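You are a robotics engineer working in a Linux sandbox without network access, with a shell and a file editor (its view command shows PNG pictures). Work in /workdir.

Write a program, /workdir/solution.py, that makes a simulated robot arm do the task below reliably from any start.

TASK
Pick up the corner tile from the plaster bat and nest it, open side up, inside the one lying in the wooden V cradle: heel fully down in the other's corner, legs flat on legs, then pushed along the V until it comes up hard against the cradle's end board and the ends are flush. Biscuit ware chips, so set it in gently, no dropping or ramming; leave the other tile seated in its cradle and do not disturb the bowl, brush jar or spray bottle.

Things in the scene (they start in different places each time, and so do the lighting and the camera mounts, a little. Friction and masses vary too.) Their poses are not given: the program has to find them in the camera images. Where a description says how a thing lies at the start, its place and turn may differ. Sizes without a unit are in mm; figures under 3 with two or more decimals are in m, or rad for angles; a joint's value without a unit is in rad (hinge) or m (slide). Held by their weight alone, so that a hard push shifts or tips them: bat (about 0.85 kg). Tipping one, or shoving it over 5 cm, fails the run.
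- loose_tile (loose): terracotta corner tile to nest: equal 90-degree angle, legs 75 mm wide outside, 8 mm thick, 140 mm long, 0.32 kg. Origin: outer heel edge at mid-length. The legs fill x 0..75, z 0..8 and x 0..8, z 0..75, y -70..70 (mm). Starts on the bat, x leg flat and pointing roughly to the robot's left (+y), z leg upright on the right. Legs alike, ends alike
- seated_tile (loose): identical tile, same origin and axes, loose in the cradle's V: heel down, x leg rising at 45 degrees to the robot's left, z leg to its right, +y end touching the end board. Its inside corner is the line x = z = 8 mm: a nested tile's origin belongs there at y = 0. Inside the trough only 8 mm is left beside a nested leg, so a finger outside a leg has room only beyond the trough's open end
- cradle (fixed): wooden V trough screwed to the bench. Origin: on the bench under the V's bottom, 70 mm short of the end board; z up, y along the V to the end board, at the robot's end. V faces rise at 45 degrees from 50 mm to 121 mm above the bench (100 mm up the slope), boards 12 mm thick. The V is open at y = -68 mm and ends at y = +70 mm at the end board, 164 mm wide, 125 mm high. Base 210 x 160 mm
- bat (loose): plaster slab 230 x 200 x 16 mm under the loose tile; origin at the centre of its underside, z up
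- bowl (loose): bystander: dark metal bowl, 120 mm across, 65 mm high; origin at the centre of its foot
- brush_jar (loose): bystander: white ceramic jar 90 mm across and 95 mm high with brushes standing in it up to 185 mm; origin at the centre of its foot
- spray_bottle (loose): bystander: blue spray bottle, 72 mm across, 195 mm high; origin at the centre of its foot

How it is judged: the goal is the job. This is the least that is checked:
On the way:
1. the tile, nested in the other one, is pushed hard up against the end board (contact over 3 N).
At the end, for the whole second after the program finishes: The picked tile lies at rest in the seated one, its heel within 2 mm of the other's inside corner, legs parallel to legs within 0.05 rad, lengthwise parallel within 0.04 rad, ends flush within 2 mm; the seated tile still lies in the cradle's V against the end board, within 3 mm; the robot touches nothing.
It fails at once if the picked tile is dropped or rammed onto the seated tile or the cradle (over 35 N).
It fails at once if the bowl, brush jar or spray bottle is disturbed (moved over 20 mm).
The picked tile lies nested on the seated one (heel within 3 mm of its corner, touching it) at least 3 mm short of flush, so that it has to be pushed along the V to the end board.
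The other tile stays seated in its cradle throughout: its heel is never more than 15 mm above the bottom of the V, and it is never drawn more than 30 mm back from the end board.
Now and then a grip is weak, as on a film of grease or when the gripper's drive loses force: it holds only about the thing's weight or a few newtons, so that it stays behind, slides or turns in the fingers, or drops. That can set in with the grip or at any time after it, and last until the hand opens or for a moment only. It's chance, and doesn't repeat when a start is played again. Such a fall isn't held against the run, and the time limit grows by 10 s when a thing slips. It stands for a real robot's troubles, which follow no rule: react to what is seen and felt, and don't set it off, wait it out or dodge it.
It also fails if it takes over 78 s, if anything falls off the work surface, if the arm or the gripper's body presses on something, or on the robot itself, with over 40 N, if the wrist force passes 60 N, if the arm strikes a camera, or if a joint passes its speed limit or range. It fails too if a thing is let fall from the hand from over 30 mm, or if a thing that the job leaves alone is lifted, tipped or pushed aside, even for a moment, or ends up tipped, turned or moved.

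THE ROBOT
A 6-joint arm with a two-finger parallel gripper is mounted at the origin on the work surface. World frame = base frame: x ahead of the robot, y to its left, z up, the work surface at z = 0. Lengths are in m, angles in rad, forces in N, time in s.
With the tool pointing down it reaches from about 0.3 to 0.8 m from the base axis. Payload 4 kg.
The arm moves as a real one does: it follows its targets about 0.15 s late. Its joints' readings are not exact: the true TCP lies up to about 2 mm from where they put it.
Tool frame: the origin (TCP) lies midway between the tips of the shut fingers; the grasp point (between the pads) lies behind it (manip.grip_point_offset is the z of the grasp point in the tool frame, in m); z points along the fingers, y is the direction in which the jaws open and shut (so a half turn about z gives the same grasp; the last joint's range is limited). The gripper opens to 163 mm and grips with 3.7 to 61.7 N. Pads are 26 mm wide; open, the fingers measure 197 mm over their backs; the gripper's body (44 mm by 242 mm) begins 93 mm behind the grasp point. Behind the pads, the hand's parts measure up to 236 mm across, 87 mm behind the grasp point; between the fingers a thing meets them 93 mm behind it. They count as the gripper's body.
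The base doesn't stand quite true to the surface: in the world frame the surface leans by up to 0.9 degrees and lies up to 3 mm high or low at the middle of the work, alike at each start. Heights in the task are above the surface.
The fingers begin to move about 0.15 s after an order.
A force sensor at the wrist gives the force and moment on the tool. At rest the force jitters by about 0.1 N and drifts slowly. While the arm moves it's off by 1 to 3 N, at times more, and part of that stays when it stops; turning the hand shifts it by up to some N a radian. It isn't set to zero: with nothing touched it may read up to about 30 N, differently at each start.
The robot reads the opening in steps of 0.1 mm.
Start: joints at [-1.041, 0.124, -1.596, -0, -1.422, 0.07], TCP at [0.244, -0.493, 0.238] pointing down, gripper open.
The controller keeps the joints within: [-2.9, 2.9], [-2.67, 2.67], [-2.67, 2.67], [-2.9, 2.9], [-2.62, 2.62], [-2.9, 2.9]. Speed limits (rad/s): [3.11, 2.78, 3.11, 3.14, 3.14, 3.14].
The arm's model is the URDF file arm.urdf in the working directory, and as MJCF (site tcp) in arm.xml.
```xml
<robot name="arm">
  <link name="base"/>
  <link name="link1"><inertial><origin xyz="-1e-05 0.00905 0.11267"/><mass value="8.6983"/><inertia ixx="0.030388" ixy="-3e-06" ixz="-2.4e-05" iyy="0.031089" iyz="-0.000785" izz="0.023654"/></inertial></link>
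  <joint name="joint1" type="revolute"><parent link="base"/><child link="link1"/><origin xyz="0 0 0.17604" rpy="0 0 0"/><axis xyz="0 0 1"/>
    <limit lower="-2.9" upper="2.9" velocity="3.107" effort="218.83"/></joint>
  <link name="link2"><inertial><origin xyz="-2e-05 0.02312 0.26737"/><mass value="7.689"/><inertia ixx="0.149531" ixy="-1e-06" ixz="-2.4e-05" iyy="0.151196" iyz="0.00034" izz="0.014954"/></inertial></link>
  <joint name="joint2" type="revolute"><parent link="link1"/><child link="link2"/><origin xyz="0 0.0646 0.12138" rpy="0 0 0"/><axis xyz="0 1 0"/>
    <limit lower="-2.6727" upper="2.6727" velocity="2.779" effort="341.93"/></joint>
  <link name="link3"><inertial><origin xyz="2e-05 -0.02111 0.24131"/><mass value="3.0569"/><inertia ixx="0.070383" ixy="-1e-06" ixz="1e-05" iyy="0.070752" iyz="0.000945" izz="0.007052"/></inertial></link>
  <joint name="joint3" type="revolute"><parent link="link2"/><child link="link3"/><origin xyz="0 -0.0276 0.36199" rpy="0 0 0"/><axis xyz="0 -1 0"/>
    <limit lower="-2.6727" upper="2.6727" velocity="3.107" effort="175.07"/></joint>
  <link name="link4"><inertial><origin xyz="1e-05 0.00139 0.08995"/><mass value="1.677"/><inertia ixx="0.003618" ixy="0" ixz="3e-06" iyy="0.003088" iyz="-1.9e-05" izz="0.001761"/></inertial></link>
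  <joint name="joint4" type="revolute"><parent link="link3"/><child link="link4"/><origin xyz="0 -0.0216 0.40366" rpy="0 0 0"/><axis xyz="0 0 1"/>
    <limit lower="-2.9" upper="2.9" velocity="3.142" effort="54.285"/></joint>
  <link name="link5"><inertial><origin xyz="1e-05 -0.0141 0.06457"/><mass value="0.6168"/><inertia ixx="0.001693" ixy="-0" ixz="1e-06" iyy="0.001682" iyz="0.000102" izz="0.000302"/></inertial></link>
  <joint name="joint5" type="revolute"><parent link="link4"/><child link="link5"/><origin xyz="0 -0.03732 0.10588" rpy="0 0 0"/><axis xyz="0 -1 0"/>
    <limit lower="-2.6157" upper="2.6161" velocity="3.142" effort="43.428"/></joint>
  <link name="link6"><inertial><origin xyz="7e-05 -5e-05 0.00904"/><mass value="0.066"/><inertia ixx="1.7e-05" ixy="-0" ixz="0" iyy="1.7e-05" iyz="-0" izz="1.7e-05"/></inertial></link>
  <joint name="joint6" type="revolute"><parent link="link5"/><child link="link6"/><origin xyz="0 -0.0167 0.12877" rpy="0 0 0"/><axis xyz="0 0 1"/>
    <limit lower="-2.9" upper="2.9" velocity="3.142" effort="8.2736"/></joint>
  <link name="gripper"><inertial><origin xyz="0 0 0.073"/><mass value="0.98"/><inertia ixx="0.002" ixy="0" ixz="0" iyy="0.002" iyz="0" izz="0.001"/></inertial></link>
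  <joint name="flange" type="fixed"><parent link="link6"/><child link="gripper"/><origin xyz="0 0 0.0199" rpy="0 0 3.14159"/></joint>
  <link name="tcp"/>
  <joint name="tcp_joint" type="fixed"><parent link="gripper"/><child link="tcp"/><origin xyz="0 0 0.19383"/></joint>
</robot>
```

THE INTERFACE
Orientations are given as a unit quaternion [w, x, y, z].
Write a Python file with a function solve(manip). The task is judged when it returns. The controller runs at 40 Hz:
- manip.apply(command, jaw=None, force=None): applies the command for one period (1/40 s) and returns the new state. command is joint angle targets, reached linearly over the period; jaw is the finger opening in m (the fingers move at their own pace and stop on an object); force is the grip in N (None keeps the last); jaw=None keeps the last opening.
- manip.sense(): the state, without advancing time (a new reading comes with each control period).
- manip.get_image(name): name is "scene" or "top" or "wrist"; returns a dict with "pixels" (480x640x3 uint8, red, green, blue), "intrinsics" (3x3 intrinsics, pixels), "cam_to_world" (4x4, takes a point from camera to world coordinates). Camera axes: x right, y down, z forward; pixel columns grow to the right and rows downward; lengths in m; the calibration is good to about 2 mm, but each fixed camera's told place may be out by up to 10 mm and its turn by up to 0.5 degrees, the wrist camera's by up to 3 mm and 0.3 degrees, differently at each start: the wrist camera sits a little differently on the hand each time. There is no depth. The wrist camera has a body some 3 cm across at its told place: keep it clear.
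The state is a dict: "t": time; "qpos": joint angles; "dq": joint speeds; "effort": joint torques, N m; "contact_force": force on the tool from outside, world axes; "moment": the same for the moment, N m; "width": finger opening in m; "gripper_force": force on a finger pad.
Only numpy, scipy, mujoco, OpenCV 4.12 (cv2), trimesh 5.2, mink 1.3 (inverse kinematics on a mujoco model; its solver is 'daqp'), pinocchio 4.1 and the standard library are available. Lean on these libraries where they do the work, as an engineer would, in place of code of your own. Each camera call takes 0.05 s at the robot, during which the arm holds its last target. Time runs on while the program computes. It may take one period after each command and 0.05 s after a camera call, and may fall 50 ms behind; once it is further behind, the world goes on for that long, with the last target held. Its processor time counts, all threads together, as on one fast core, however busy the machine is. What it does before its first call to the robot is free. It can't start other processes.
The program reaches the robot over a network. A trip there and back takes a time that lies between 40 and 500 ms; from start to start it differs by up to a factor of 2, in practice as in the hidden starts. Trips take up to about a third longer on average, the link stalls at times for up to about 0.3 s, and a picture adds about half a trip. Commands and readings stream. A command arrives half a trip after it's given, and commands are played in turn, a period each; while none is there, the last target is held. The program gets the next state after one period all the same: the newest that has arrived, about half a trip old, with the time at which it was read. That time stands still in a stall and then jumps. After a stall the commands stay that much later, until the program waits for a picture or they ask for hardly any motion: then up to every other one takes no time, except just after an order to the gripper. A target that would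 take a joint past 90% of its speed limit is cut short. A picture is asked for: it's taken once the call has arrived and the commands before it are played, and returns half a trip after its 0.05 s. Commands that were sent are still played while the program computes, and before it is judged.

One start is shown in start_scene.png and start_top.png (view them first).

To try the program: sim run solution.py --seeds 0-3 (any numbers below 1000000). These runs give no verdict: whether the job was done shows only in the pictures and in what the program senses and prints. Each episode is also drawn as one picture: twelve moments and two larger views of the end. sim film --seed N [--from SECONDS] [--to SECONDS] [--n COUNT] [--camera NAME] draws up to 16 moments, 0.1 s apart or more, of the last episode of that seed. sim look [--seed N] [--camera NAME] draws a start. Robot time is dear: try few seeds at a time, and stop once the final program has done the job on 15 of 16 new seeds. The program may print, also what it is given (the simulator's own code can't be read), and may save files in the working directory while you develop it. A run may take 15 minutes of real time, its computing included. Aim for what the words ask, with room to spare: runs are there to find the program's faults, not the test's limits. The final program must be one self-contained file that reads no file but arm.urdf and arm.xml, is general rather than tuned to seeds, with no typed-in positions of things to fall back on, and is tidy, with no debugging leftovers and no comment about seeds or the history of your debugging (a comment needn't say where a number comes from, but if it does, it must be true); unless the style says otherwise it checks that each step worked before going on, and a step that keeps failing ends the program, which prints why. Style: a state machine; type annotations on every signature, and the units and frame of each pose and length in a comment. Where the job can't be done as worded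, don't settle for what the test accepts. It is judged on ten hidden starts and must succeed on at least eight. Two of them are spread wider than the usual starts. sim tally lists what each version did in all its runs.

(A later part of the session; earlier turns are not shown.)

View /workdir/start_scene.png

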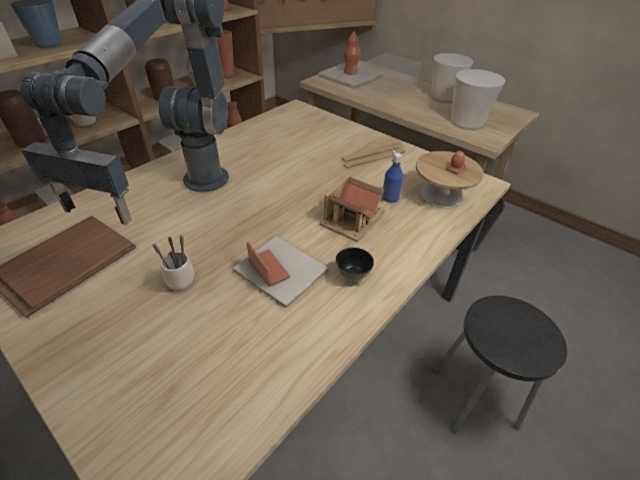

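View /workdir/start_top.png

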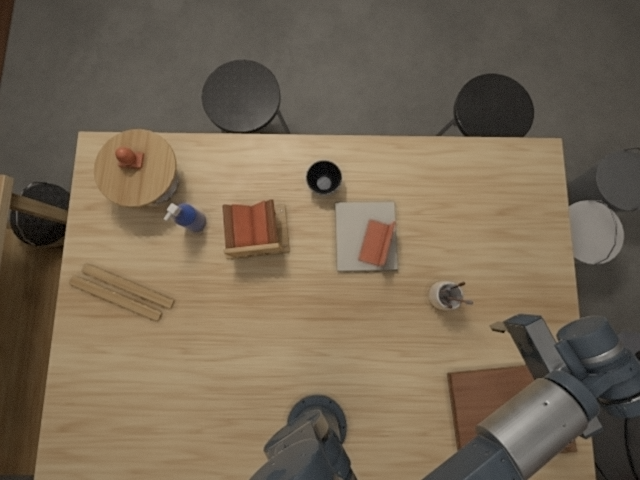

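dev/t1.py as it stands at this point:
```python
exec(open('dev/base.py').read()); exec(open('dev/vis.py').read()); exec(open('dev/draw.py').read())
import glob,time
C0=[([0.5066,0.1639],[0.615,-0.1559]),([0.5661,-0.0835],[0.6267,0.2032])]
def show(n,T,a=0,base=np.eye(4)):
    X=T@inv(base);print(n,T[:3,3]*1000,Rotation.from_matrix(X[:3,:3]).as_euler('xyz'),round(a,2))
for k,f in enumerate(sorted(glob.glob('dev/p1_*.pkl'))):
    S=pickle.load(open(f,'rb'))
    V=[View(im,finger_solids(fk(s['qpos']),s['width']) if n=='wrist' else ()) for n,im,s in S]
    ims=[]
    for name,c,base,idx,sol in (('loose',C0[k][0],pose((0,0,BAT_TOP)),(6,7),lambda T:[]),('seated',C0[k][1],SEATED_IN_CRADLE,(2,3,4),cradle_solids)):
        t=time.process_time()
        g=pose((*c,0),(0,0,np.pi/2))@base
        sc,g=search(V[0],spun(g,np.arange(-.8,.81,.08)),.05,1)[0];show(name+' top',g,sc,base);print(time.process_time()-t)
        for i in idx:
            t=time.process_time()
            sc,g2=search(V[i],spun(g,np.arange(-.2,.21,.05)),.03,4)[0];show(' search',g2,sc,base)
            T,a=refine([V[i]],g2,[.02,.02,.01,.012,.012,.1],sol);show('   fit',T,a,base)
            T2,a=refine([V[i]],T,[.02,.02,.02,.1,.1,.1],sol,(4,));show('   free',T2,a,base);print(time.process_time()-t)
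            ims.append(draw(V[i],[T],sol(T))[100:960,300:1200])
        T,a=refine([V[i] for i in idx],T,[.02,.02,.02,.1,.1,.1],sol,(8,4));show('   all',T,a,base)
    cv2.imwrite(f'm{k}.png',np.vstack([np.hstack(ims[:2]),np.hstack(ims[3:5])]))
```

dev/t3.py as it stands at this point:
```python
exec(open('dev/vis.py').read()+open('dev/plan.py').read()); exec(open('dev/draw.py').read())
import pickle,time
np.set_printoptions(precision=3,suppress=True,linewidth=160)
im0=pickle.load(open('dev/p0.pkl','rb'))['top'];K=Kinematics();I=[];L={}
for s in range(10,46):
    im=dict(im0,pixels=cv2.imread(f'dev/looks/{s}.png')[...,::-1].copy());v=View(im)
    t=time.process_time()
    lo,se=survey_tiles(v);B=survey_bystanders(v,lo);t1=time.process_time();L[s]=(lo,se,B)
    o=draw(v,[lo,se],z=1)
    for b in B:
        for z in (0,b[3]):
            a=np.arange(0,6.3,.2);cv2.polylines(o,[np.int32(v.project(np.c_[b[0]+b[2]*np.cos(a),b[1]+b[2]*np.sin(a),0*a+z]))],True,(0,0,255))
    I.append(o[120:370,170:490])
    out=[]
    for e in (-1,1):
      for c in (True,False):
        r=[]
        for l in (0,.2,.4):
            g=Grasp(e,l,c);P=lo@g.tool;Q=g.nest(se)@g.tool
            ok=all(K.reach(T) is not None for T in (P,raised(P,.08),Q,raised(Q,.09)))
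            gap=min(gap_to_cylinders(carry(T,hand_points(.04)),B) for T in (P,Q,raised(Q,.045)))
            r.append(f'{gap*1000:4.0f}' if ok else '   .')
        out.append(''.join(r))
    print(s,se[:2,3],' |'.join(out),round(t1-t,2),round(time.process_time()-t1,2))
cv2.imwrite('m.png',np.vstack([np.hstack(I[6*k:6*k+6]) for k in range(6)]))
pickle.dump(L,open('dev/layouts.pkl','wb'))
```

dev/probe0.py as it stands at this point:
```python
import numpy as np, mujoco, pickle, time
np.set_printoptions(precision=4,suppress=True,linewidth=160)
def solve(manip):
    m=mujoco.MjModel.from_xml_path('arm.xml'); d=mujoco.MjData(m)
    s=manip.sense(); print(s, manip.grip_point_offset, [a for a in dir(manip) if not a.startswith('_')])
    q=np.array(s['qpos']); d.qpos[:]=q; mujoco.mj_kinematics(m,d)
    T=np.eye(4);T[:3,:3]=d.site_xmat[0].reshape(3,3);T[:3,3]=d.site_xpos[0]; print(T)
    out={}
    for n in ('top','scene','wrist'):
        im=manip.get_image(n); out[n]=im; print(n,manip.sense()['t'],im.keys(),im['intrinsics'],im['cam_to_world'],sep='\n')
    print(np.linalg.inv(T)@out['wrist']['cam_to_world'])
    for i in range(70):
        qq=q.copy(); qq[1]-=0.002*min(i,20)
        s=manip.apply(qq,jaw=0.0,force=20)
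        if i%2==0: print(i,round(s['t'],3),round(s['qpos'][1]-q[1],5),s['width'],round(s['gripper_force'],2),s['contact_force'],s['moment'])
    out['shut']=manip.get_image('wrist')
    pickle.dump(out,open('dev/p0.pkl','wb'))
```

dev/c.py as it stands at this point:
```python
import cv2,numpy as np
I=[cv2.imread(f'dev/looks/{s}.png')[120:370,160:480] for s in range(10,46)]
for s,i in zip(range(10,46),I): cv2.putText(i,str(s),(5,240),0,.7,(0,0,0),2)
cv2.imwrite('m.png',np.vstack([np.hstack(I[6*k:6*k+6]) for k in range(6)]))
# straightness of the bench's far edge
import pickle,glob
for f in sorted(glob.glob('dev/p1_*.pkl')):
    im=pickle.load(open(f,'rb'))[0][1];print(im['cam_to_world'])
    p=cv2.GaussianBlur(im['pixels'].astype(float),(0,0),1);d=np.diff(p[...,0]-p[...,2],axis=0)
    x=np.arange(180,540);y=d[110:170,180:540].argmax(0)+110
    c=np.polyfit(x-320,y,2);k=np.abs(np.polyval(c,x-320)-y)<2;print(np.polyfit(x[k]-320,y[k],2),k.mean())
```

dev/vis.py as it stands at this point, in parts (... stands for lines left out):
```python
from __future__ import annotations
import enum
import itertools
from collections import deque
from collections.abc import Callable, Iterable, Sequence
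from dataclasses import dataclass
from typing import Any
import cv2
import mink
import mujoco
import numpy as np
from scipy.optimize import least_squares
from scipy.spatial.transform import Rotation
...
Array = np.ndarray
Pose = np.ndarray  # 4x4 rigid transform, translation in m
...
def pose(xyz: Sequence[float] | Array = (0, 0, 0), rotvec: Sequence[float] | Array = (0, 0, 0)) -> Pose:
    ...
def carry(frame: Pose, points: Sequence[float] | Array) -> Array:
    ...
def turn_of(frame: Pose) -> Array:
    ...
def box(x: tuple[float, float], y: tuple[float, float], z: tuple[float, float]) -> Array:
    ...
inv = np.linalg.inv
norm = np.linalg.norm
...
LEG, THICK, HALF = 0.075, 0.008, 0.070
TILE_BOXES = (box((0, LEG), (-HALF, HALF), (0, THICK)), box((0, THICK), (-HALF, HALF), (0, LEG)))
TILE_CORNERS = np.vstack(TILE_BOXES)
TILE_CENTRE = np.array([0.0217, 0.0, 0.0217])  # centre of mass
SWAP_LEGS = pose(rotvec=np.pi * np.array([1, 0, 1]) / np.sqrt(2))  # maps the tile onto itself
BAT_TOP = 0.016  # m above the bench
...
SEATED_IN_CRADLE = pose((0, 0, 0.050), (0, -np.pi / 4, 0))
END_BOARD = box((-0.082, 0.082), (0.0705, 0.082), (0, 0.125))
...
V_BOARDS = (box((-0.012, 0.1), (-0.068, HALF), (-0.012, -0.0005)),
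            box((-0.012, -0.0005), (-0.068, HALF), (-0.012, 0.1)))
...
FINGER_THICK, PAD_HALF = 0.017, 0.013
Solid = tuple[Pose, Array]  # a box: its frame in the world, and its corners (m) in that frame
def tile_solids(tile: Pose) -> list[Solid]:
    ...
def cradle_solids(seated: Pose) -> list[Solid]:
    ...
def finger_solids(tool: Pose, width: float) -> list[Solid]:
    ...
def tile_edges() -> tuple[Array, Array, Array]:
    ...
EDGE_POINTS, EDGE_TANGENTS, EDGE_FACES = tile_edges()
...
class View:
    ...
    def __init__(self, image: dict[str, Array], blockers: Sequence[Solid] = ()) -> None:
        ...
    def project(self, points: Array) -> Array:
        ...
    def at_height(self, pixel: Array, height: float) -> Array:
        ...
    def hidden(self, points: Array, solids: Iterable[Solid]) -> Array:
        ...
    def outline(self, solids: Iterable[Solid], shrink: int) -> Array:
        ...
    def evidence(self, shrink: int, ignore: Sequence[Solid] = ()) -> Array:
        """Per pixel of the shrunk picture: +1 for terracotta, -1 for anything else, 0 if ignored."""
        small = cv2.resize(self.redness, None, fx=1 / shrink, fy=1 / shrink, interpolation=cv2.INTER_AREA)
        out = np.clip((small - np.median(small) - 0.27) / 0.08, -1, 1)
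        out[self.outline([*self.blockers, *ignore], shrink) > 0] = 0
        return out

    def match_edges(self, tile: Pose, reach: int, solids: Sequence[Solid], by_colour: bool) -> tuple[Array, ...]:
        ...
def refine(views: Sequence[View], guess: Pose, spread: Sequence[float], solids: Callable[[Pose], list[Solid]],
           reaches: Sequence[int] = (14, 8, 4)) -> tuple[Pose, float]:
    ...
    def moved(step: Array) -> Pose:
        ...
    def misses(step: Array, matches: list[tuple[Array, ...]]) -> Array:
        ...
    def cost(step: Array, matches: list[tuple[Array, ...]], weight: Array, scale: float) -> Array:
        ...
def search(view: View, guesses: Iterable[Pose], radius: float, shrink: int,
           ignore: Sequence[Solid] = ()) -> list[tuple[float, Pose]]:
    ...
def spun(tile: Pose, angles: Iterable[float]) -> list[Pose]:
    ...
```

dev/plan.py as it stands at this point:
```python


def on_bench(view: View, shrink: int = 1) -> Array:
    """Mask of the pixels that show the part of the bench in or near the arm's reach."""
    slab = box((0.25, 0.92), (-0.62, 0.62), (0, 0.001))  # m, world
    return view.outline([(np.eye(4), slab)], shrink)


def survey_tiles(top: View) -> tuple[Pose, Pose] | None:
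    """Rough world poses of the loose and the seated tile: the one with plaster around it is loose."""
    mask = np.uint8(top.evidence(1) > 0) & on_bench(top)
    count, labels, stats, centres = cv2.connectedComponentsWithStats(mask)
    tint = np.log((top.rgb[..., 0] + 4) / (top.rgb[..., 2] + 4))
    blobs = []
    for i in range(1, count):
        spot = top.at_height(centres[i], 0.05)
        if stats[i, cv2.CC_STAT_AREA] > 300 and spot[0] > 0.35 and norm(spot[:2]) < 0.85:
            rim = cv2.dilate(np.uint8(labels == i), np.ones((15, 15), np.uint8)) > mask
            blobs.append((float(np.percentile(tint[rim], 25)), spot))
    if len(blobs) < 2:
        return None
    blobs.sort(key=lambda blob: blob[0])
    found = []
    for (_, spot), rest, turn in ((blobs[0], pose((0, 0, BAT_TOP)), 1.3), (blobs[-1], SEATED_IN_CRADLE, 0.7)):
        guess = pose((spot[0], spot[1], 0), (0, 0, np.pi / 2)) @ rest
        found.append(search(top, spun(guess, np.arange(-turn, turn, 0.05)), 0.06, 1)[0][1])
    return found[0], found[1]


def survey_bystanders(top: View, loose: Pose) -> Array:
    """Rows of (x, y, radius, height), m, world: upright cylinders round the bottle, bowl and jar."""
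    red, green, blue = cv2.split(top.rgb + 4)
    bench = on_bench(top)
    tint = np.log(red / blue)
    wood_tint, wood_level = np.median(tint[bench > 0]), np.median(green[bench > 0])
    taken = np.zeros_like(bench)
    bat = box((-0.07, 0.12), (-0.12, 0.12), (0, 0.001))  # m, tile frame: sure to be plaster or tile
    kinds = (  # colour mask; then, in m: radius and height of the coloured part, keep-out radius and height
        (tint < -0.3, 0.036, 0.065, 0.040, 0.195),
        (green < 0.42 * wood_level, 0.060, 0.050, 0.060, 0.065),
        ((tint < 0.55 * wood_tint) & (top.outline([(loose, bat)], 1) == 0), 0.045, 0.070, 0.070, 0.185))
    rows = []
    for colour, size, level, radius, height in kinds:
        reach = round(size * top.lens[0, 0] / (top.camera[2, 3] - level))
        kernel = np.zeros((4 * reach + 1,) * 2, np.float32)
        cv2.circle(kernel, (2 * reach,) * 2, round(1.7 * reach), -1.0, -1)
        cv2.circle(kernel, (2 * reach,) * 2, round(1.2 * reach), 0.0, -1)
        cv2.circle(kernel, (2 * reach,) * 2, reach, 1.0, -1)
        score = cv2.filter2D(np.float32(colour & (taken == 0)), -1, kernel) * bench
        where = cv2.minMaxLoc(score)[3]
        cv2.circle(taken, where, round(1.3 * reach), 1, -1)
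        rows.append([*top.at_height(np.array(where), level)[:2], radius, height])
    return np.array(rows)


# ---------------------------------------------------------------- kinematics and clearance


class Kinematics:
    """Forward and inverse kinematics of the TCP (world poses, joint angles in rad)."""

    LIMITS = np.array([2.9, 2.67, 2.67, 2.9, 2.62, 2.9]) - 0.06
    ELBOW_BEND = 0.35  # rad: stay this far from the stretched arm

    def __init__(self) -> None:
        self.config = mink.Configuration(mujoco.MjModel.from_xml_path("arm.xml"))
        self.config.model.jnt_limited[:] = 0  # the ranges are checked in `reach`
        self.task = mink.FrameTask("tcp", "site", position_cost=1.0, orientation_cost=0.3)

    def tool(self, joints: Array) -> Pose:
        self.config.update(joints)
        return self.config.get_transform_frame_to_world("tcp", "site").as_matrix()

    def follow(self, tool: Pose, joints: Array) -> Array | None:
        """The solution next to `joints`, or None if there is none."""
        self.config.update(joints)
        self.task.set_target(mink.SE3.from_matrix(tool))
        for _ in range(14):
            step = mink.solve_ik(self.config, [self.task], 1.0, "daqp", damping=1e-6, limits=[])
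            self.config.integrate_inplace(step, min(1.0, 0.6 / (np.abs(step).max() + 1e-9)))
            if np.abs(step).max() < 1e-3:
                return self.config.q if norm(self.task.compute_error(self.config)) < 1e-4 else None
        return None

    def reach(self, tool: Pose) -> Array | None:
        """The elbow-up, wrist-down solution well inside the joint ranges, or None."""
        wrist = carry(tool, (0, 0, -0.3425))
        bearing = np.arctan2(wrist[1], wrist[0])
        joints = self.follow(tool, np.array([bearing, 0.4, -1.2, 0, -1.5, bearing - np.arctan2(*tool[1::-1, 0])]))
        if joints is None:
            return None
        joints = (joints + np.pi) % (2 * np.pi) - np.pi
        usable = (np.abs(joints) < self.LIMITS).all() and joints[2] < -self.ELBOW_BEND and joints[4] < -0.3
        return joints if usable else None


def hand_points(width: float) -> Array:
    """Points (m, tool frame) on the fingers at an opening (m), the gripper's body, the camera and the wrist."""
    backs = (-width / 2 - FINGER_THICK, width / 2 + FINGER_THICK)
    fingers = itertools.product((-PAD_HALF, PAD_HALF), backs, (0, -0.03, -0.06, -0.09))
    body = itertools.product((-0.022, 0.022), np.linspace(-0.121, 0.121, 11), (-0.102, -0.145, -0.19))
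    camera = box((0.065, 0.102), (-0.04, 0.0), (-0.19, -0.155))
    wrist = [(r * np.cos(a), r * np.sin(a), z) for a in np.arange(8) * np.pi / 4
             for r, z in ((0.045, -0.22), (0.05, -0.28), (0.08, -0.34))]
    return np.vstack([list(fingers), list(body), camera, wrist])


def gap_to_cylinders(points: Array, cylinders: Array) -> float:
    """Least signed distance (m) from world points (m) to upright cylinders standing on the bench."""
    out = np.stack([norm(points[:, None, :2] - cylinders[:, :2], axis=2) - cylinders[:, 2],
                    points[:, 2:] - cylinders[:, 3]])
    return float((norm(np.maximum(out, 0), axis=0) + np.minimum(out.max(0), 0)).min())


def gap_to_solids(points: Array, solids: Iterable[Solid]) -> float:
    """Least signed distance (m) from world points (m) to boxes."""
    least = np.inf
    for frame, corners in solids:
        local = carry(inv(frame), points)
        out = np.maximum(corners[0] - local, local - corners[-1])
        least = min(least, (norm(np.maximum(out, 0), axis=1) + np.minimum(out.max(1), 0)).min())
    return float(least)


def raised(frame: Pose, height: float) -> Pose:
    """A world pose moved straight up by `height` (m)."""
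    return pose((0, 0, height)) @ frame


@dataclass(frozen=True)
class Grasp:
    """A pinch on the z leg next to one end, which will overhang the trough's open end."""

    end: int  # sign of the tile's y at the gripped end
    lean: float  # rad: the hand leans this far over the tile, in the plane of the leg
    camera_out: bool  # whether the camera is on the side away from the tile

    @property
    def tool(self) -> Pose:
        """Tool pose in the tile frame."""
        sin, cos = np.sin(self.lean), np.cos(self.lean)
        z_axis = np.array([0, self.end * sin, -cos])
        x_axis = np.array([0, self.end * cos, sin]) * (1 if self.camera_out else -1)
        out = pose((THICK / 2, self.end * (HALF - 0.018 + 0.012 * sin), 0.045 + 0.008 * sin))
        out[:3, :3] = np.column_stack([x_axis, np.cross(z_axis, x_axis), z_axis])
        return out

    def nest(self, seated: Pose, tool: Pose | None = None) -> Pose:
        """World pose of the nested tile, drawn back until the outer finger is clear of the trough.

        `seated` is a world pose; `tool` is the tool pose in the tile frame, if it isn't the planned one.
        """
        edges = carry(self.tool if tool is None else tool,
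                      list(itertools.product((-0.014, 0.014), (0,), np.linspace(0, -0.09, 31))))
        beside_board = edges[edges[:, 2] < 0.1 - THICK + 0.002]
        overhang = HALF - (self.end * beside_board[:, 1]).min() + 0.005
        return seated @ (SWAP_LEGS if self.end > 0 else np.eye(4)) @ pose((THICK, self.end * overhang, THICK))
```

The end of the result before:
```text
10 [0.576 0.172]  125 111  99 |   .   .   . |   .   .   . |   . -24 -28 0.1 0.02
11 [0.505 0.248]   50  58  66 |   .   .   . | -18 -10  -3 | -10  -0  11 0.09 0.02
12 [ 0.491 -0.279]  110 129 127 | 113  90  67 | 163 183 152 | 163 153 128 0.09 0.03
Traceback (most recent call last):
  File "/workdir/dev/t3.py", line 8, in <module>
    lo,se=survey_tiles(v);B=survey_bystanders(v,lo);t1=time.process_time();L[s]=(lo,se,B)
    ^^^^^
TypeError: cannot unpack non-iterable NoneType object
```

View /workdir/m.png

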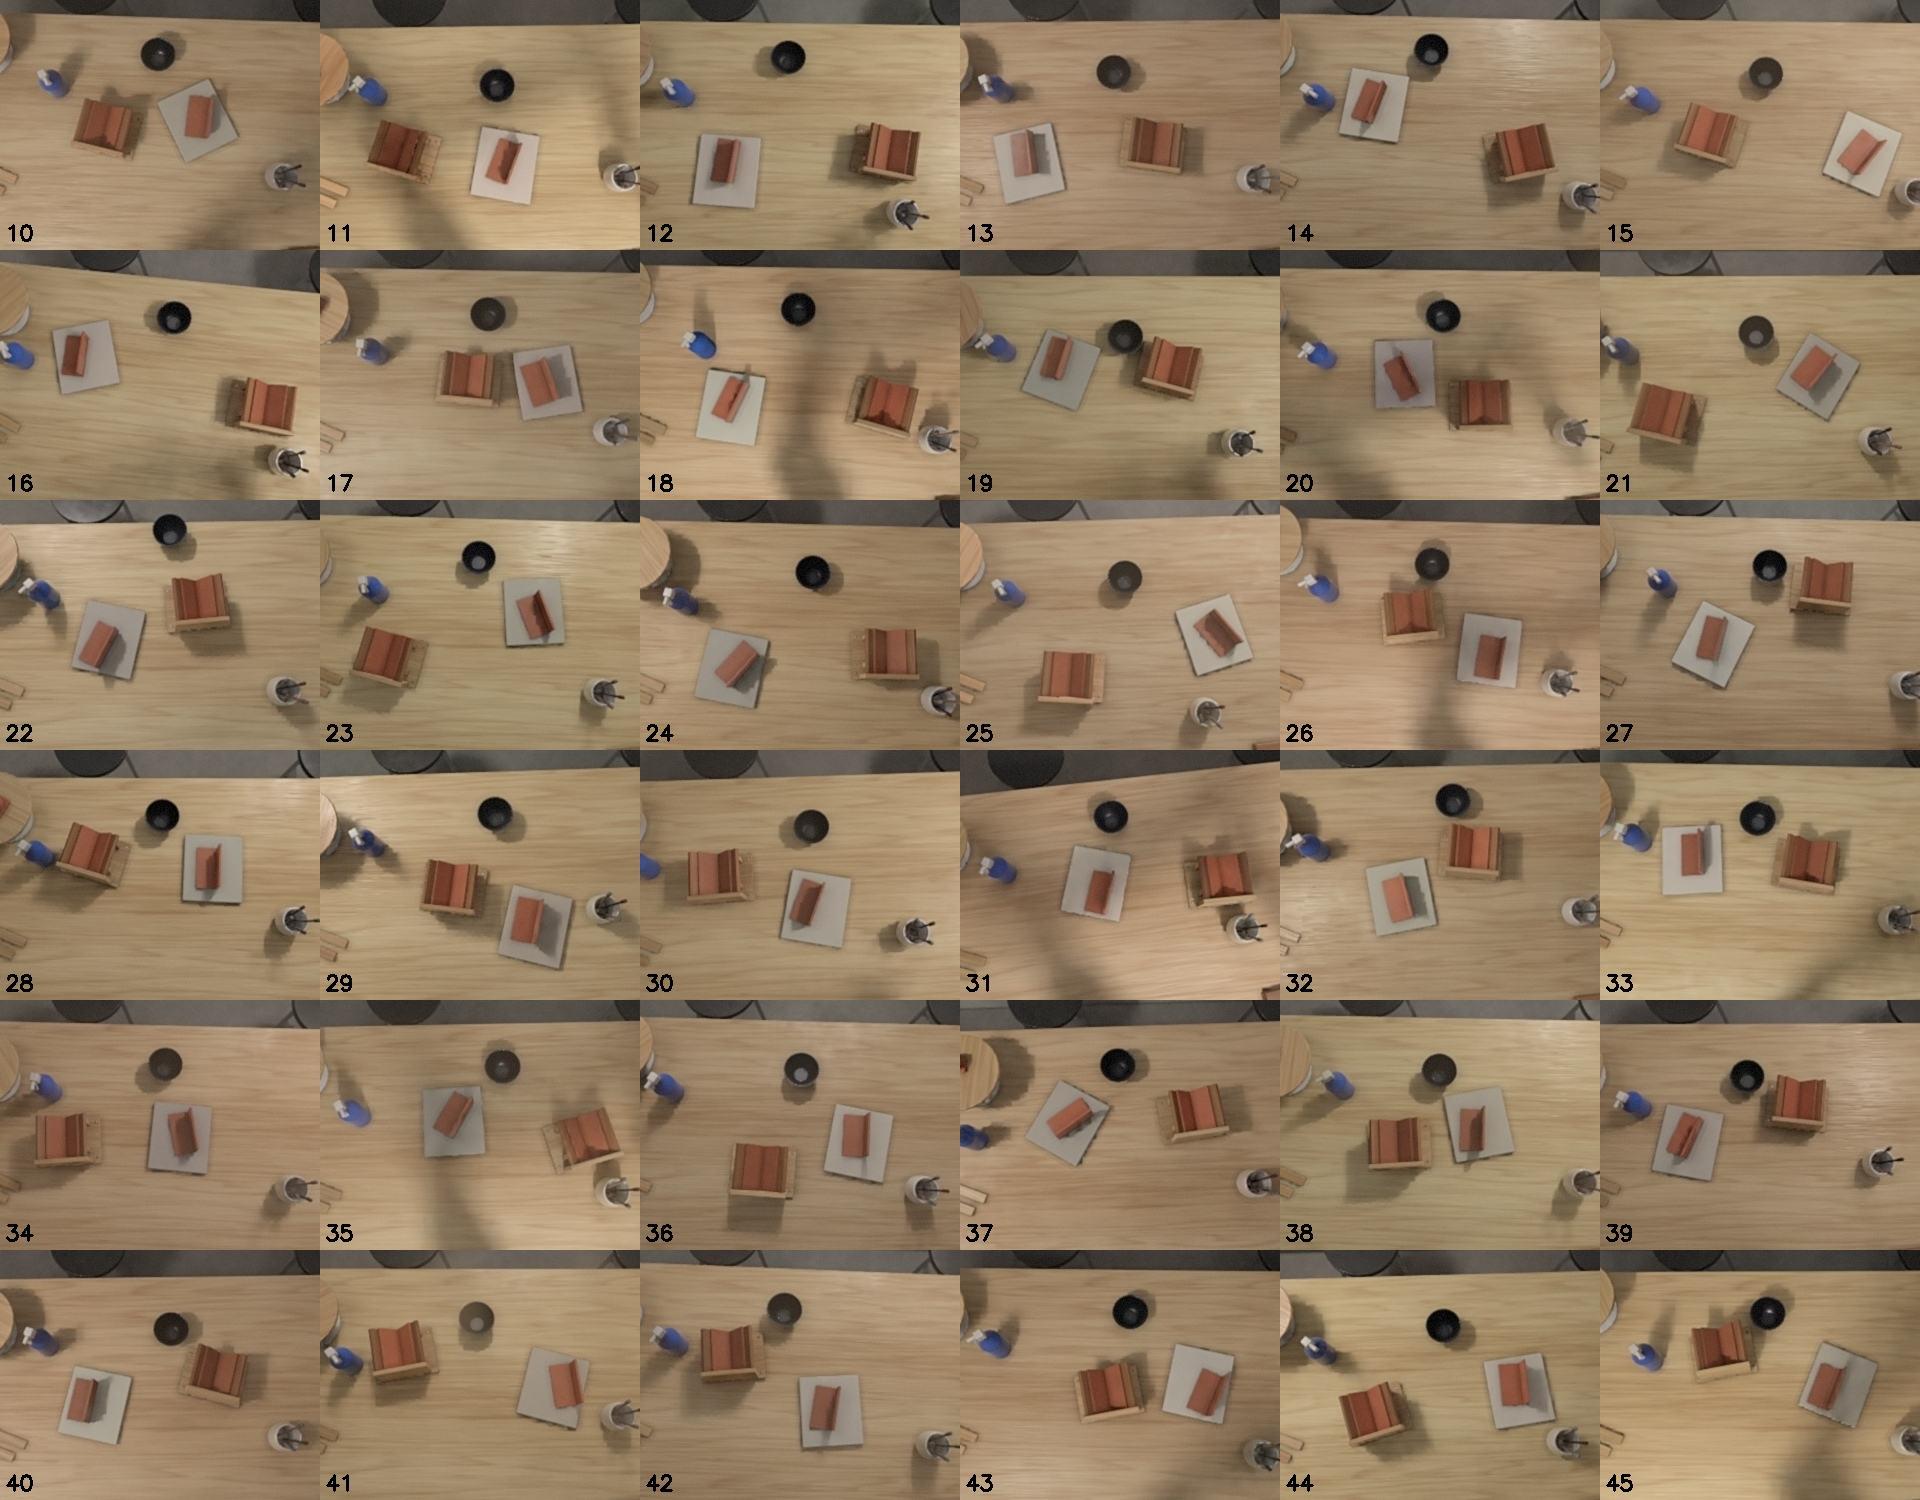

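```bash
cd /workdir; cat > dev/c.py <<'E'
exec(open('dev/vis.py').read()+open('dev/plan.py').read())
import pickle
im0=pickle.load(open('dev/p0.pkl','rb'))['top'];I=[]
for s in range(10,46):
    v=View(dict(im0,pixels=cv2.imread(f'dev/looks/{s}.png')[...,::-1].copy()))
    m=np.median(v.redness[on_bench(v)>0]);print(s,round(m,2),round(np.median(v.redness),2),end=' | ')
    I.append(cv2.applyColorMap(np.clip((v.redness-m)*400,0,255).astype(np.uint8),cv2.COLORMAP_JET)[120:370,160:480])
cv2.imwrite('m.png',np.vstack([np.hstack(I[6*k:6*k+6]) for k in range(6)]))
E
python dev/c.py
```

View /workdir/m.png

```text
10 -0.01 0.0 | 11 -0.04 -0.01 | 12 -0.05 -0.05 | 13 0.02 0.02 | 14 -0.01 -0.01 | 15 -0.01 -0.01 | 16 -0.04 -0.03 | 17 -0.02 -0.0 | 18 -0.0 -0.0 | 19 -0.05 -0.02 | 20 -0.02 -0.01 | 21 -0.06 -0.01 | 22 -0.03 -0.02 | 23 -0.06 -0.04 | 24 -0.01 -0.0 | 25 0.01 0.02 | 26 0.02 0.02 | 27 -0.01 -0.01 | 28 -0.03 -0.02 | 29 -0.04 -0.03 | 30 -0.03 -0.01 | 31 0.02 0.02 | 32 -0.02 -0.01 | 33 -0.05 -0.04 | 34 0.02 0.01 | 35 -0.01 -0.0 | 36 0.0 -0.0 | 37 0.01 0.0 | 38 -0.06 -0.03 | 39 -0.0 0.01 | 40 0.01 0.01 | 41 -0.03 -0.03 | 42 -0.01 -0.0 | 43 -0.0 -0.0 | 44 -0.06 -0.01 | 45 -0.04 -0.03 |
```

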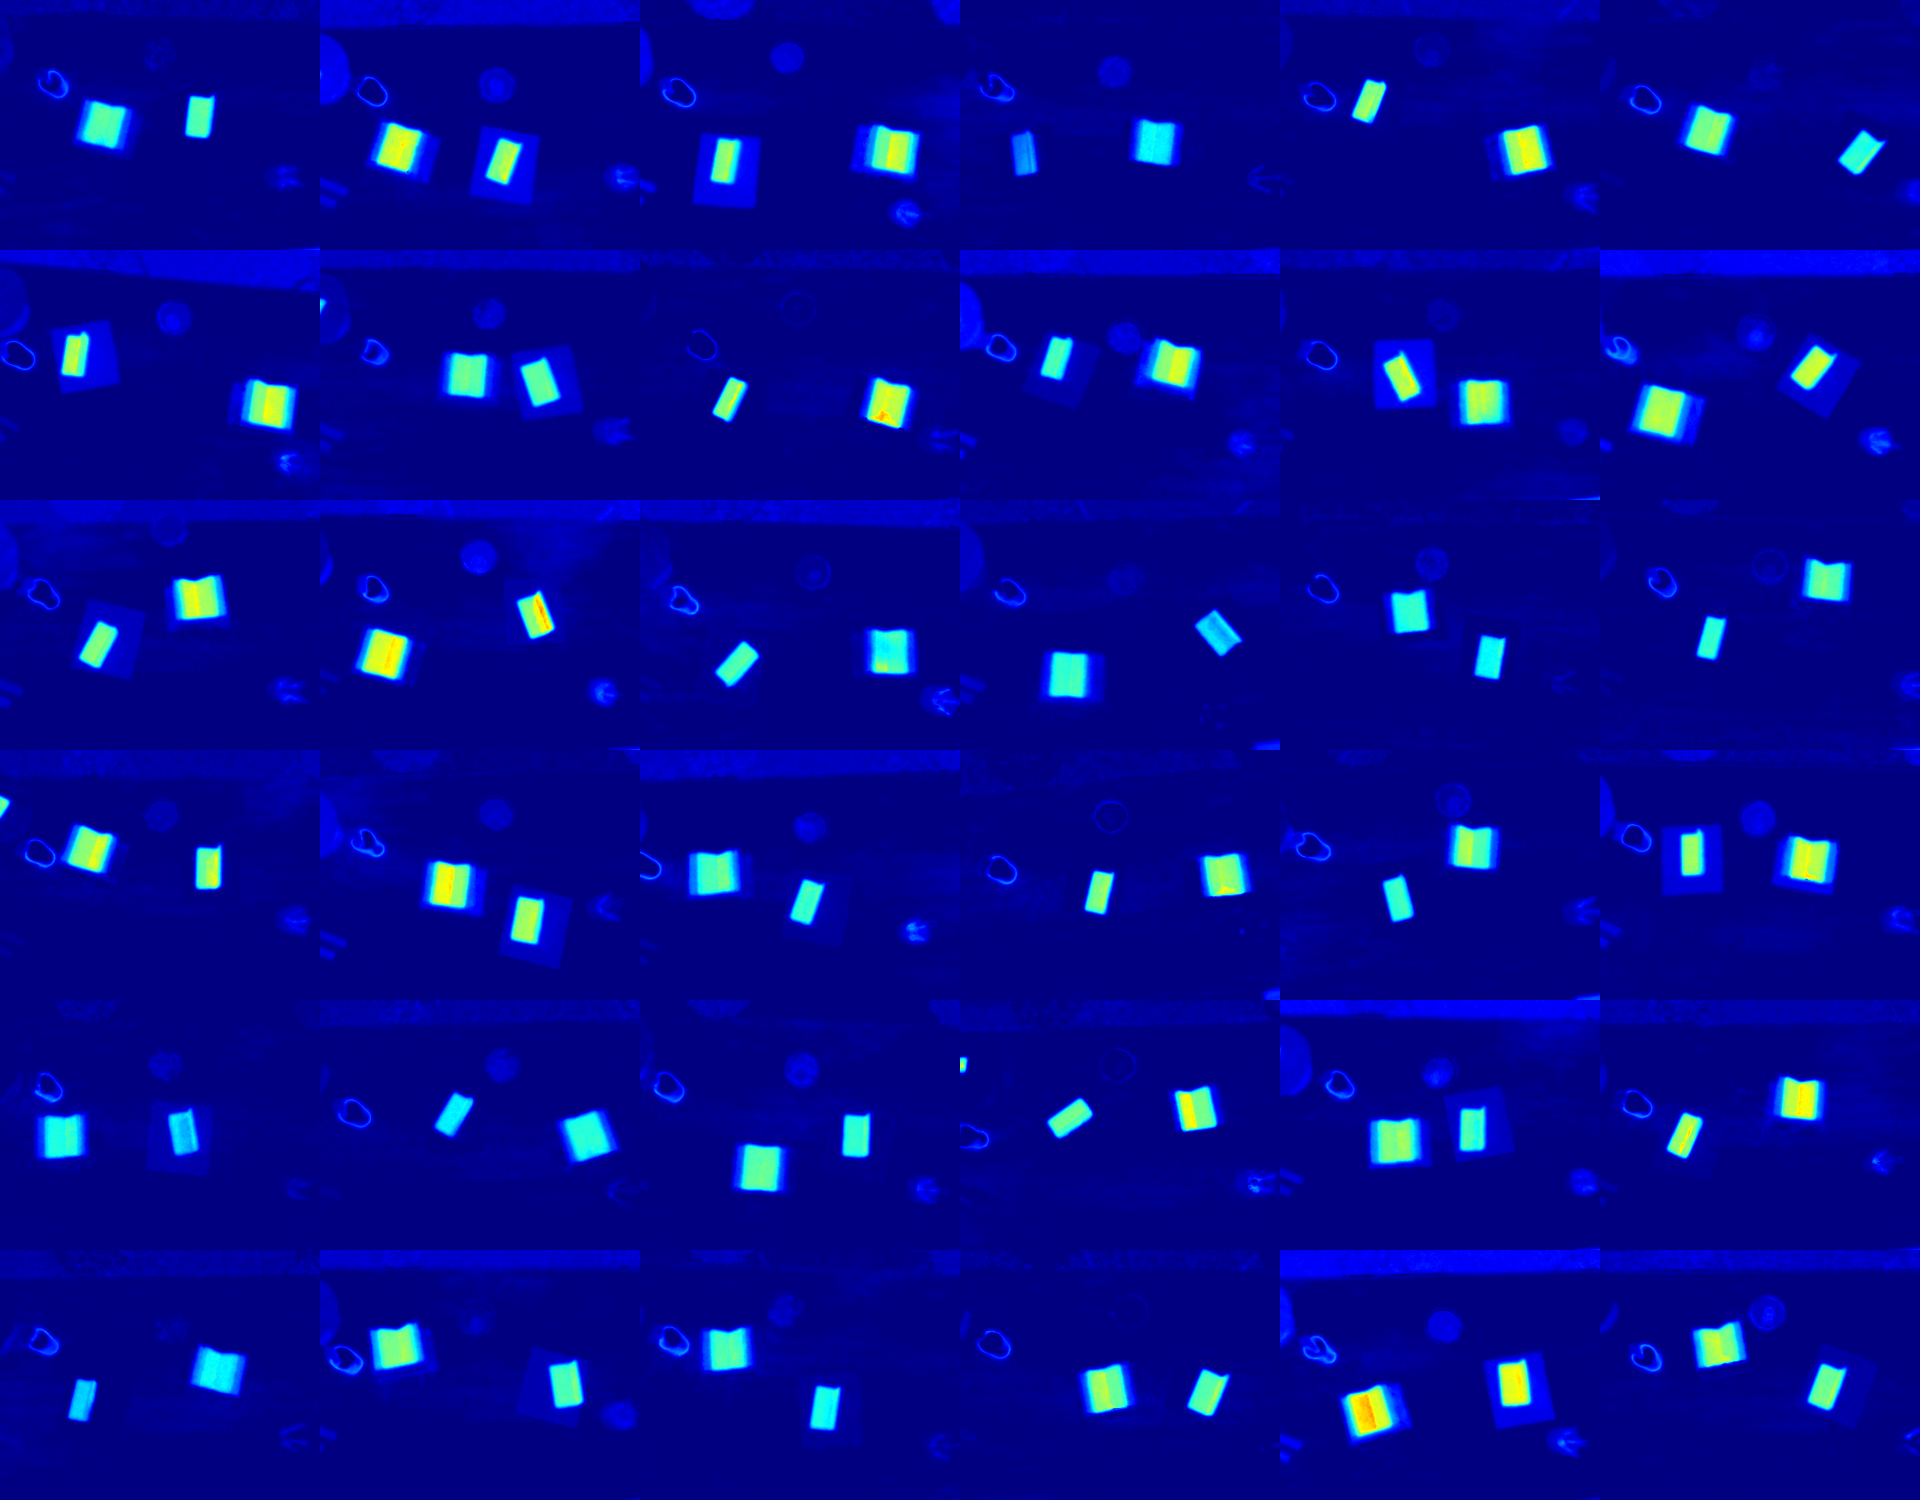

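```bash
cd /workdir; python - <<'E'
s=open('dev/vis.py').read()
s=s.replace("""        out = np.clip((small - np.median(small) - 0.27) / 0.08, -1, 1)
        out[self.outline([*self.blockers, *ignore], shrink) > 0] = 0
""","""        ignored = self.outline([*self.blockers, *ignore], shrink) > 0
        small = np.where(ignored, 0, small - np.median(small))
        # Glare pales a tile and a tile reddens the wood next to it, so compare with the reddest patch nearby.
        peak = cv2.dilate(cv2.medianBlur(small, 5), np.ones((35, 35), np.uint8))
        threshold = np.maximum(0.11, 0.6 * peak)
        out = np.clip((small / threshold - 1) * 4, -1, 1)
        out[ignored] = 0
""")
open('dev/vis.py','w').write(s)
s=open('dev/plan.py').read()
s=s.replace("""            blobs.append((float(np.percentile(tint[rim], 25)), spot))
""","""            blobs.append((float(np.percentile(tint[rim], 25)), spot, float(top.redness[labels == i].mean())))
""").replace("""    blobs.sort(key=lambda blob: blob[0])
""","""    reddest = sorted(blobs, key=lambda blob: -blob[2])[:2]
    spots = [blob[1] for blob in sorted(reddest, key=lambda blob: blob[0])]
""").replace("for (_, spot), rest, turn in ((blobs[0], pose((0, 0, BAT_TOP)), 1.3), (blobs[-1], SEATED_IN_CRADLE, 0.7)):","for spot, rest, turn in zip(spots, (pose((0, 0, BAT_TOP)), SEATED_IN_CRADLE), (1.3, 0.7)):")
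open('dev/plan.py','w').write(s)
E
python dev/t3.py
```

View /workdir/m.png

```text
10 [0.578 0.174]  130 120 109 |   .   .   . |   .   .   . | -19 -37 -24 0.1 0.02
11 [0.502 0.248]   48  56  64 |   .   .   . | -18   .   . |  -1  10  21 0.1 0.02
12 [ 0.498 -0.282]  108 124 127 | 108  91  67 | 154 172 144 | 154 162 136 0.1 0.02
13 [ 0.516 -0.104]   67  57  44 |  68  57  44 |  62  74  84 |  62  74  84 0.1 0.02
14 [ 0.493 -0.256]   64  43  26 |  64  43  26 |  14  12  17 |  14  12  17 0.1 0.03
15 [0.556 0.159]  -20 -24 -22 |   .   .   . |   .   .   . |  -9 -31 -24 0.1 0.02
16 [ 0.48  -0.329]   51  42  40 |  51  42  39 |  41  39  41 |  41  39  41 0.1 0.02
17 [0.579 0.037]   60  52  44 |  60  52  44 |  42  44  44 |  42  44  44 0.11 0.02
18 [ 0.485 -0.266]   37  38  11 |  -8 -23 -19 | 102  81  63 | 102  81  63 0.1 0.02
19 [ 0.61  -0.166]   63  59  58 |  63  59  58 |  18  14   8 |  18  14   8 0.1 0.02
20 [ 0.492 -0.129]  -27 -29 -36 |   . -29 -36 |   .   .   . | -20 -27 -36 0.1 0.02
21 [0.463 0.296]  127 127 118 |   .   .   . | -24 -13  -3 | -24 -13  -3 0.1 0.03
22 [ 0.66 -0.12]    .  98 101 |   .  98 101 |  85  76  67 |  85  76  67 0.1 0.02
23 [0.485 0.289]  115 111 108 |   .   .   . |  11  25  45 |  49  60  57 0.1 0.02
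24 [ 0.49 -0.27]  145 111  78 |  70  46  23 | 106 116 126 | 106 116 126 0.09 0.02
25 [0.425 0.156]   -3 -19 -33 |  -3 -19 -33 | -22 -27 -27 | -22 -27 -27 0.1 0.02
26 [0.622 0.095]   11   8   3 |   .   .   . |   .   .   . |  -8  -1   1 0.1 0.02
27 [ 0.723 -0.213]    .   . 118 |   .   . 118 |   .  14   8 |   .  14   8 0.1 0.02
28 [0.655 0.217]   29  40  49 |   .   .   . |   .   .   . |   .   .  -1 0.1 0.02
29 [0.548 0.092]    3   6  13 |   .   .   . |   .   .   . |  -9  -3  20 0.1 0.02
30 [0.587 0.263]   61  65  71 |   .   .  71 | -25 -25 -32 | -25 -25 -32 0.1 0.02
31 [ 0.569 -0.32 ]    .   . 129 |   .   .  68 | 129   .   . |   . 137 110 0.1 0.02
32 [ 0.663 -0.103]   76  76  77 |   .   .   . |   .   .   . |  15   9  11 0.09 0.02
33 [ 0.625 -0.153]   51  52  57 |   .   .  57 |   .   .   . |  18  14  13 0.09 0.02
34 [0.545 0.298]   21   4 -12 |   .   . -12 |   .   .   . | -22 -21 -18 0.1 0.02
35 [ 0.533 -0.326]    .   . -30 |   .   . -30 | -26 -27 -26 |   .   .   . 0.1 0.02
36 [0.443 0.121]  121  98  75 |   .   .  75 |   .   .   . |  29  44  60 0.1 0.02
37 [ 0.625 -0.234]    .   . 115 |   .   . 115 |  39  49  58 |   .  49  58 0.09 0.02
38 [0.528 0.136]  -15 -27 -36 |   .   .   . |   .   .   . | -32 -34 -36 0.09 0.02
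39 [ 0.663 -0.126]   50  51  51 |   .  51  51 |  18  14   8 |  18  14   8 0.09 0.02
40 [ 0.589 -0.179]   88  73  52 |  54  48  52 |  18  14   8 |  18  14   8 0.09 0.02
41 [0.671 0.261]   13  -2 -16 |   .   . -16 |   . -23 -18 |   . -23 -18 0.09 0.02
42 [0.662 0.227]   13  -5 -21 |   .   .   . |   .   .   . |   . -29 -35 0.09 0.02
43 [0.534 0.044]   82  63  43 |   .   .   . |   .   .   . |  16  22  32 0.09 0.02
44 [0.468 0.217]   83  95  97 |  83  62  34 |  30  54  69 |  50  68  69 0.09 0.02
45 [0.677 0.132]   18  14   8 |   .   .   . |   .   .   . |   9 -18 -35 0.09 0.02
```

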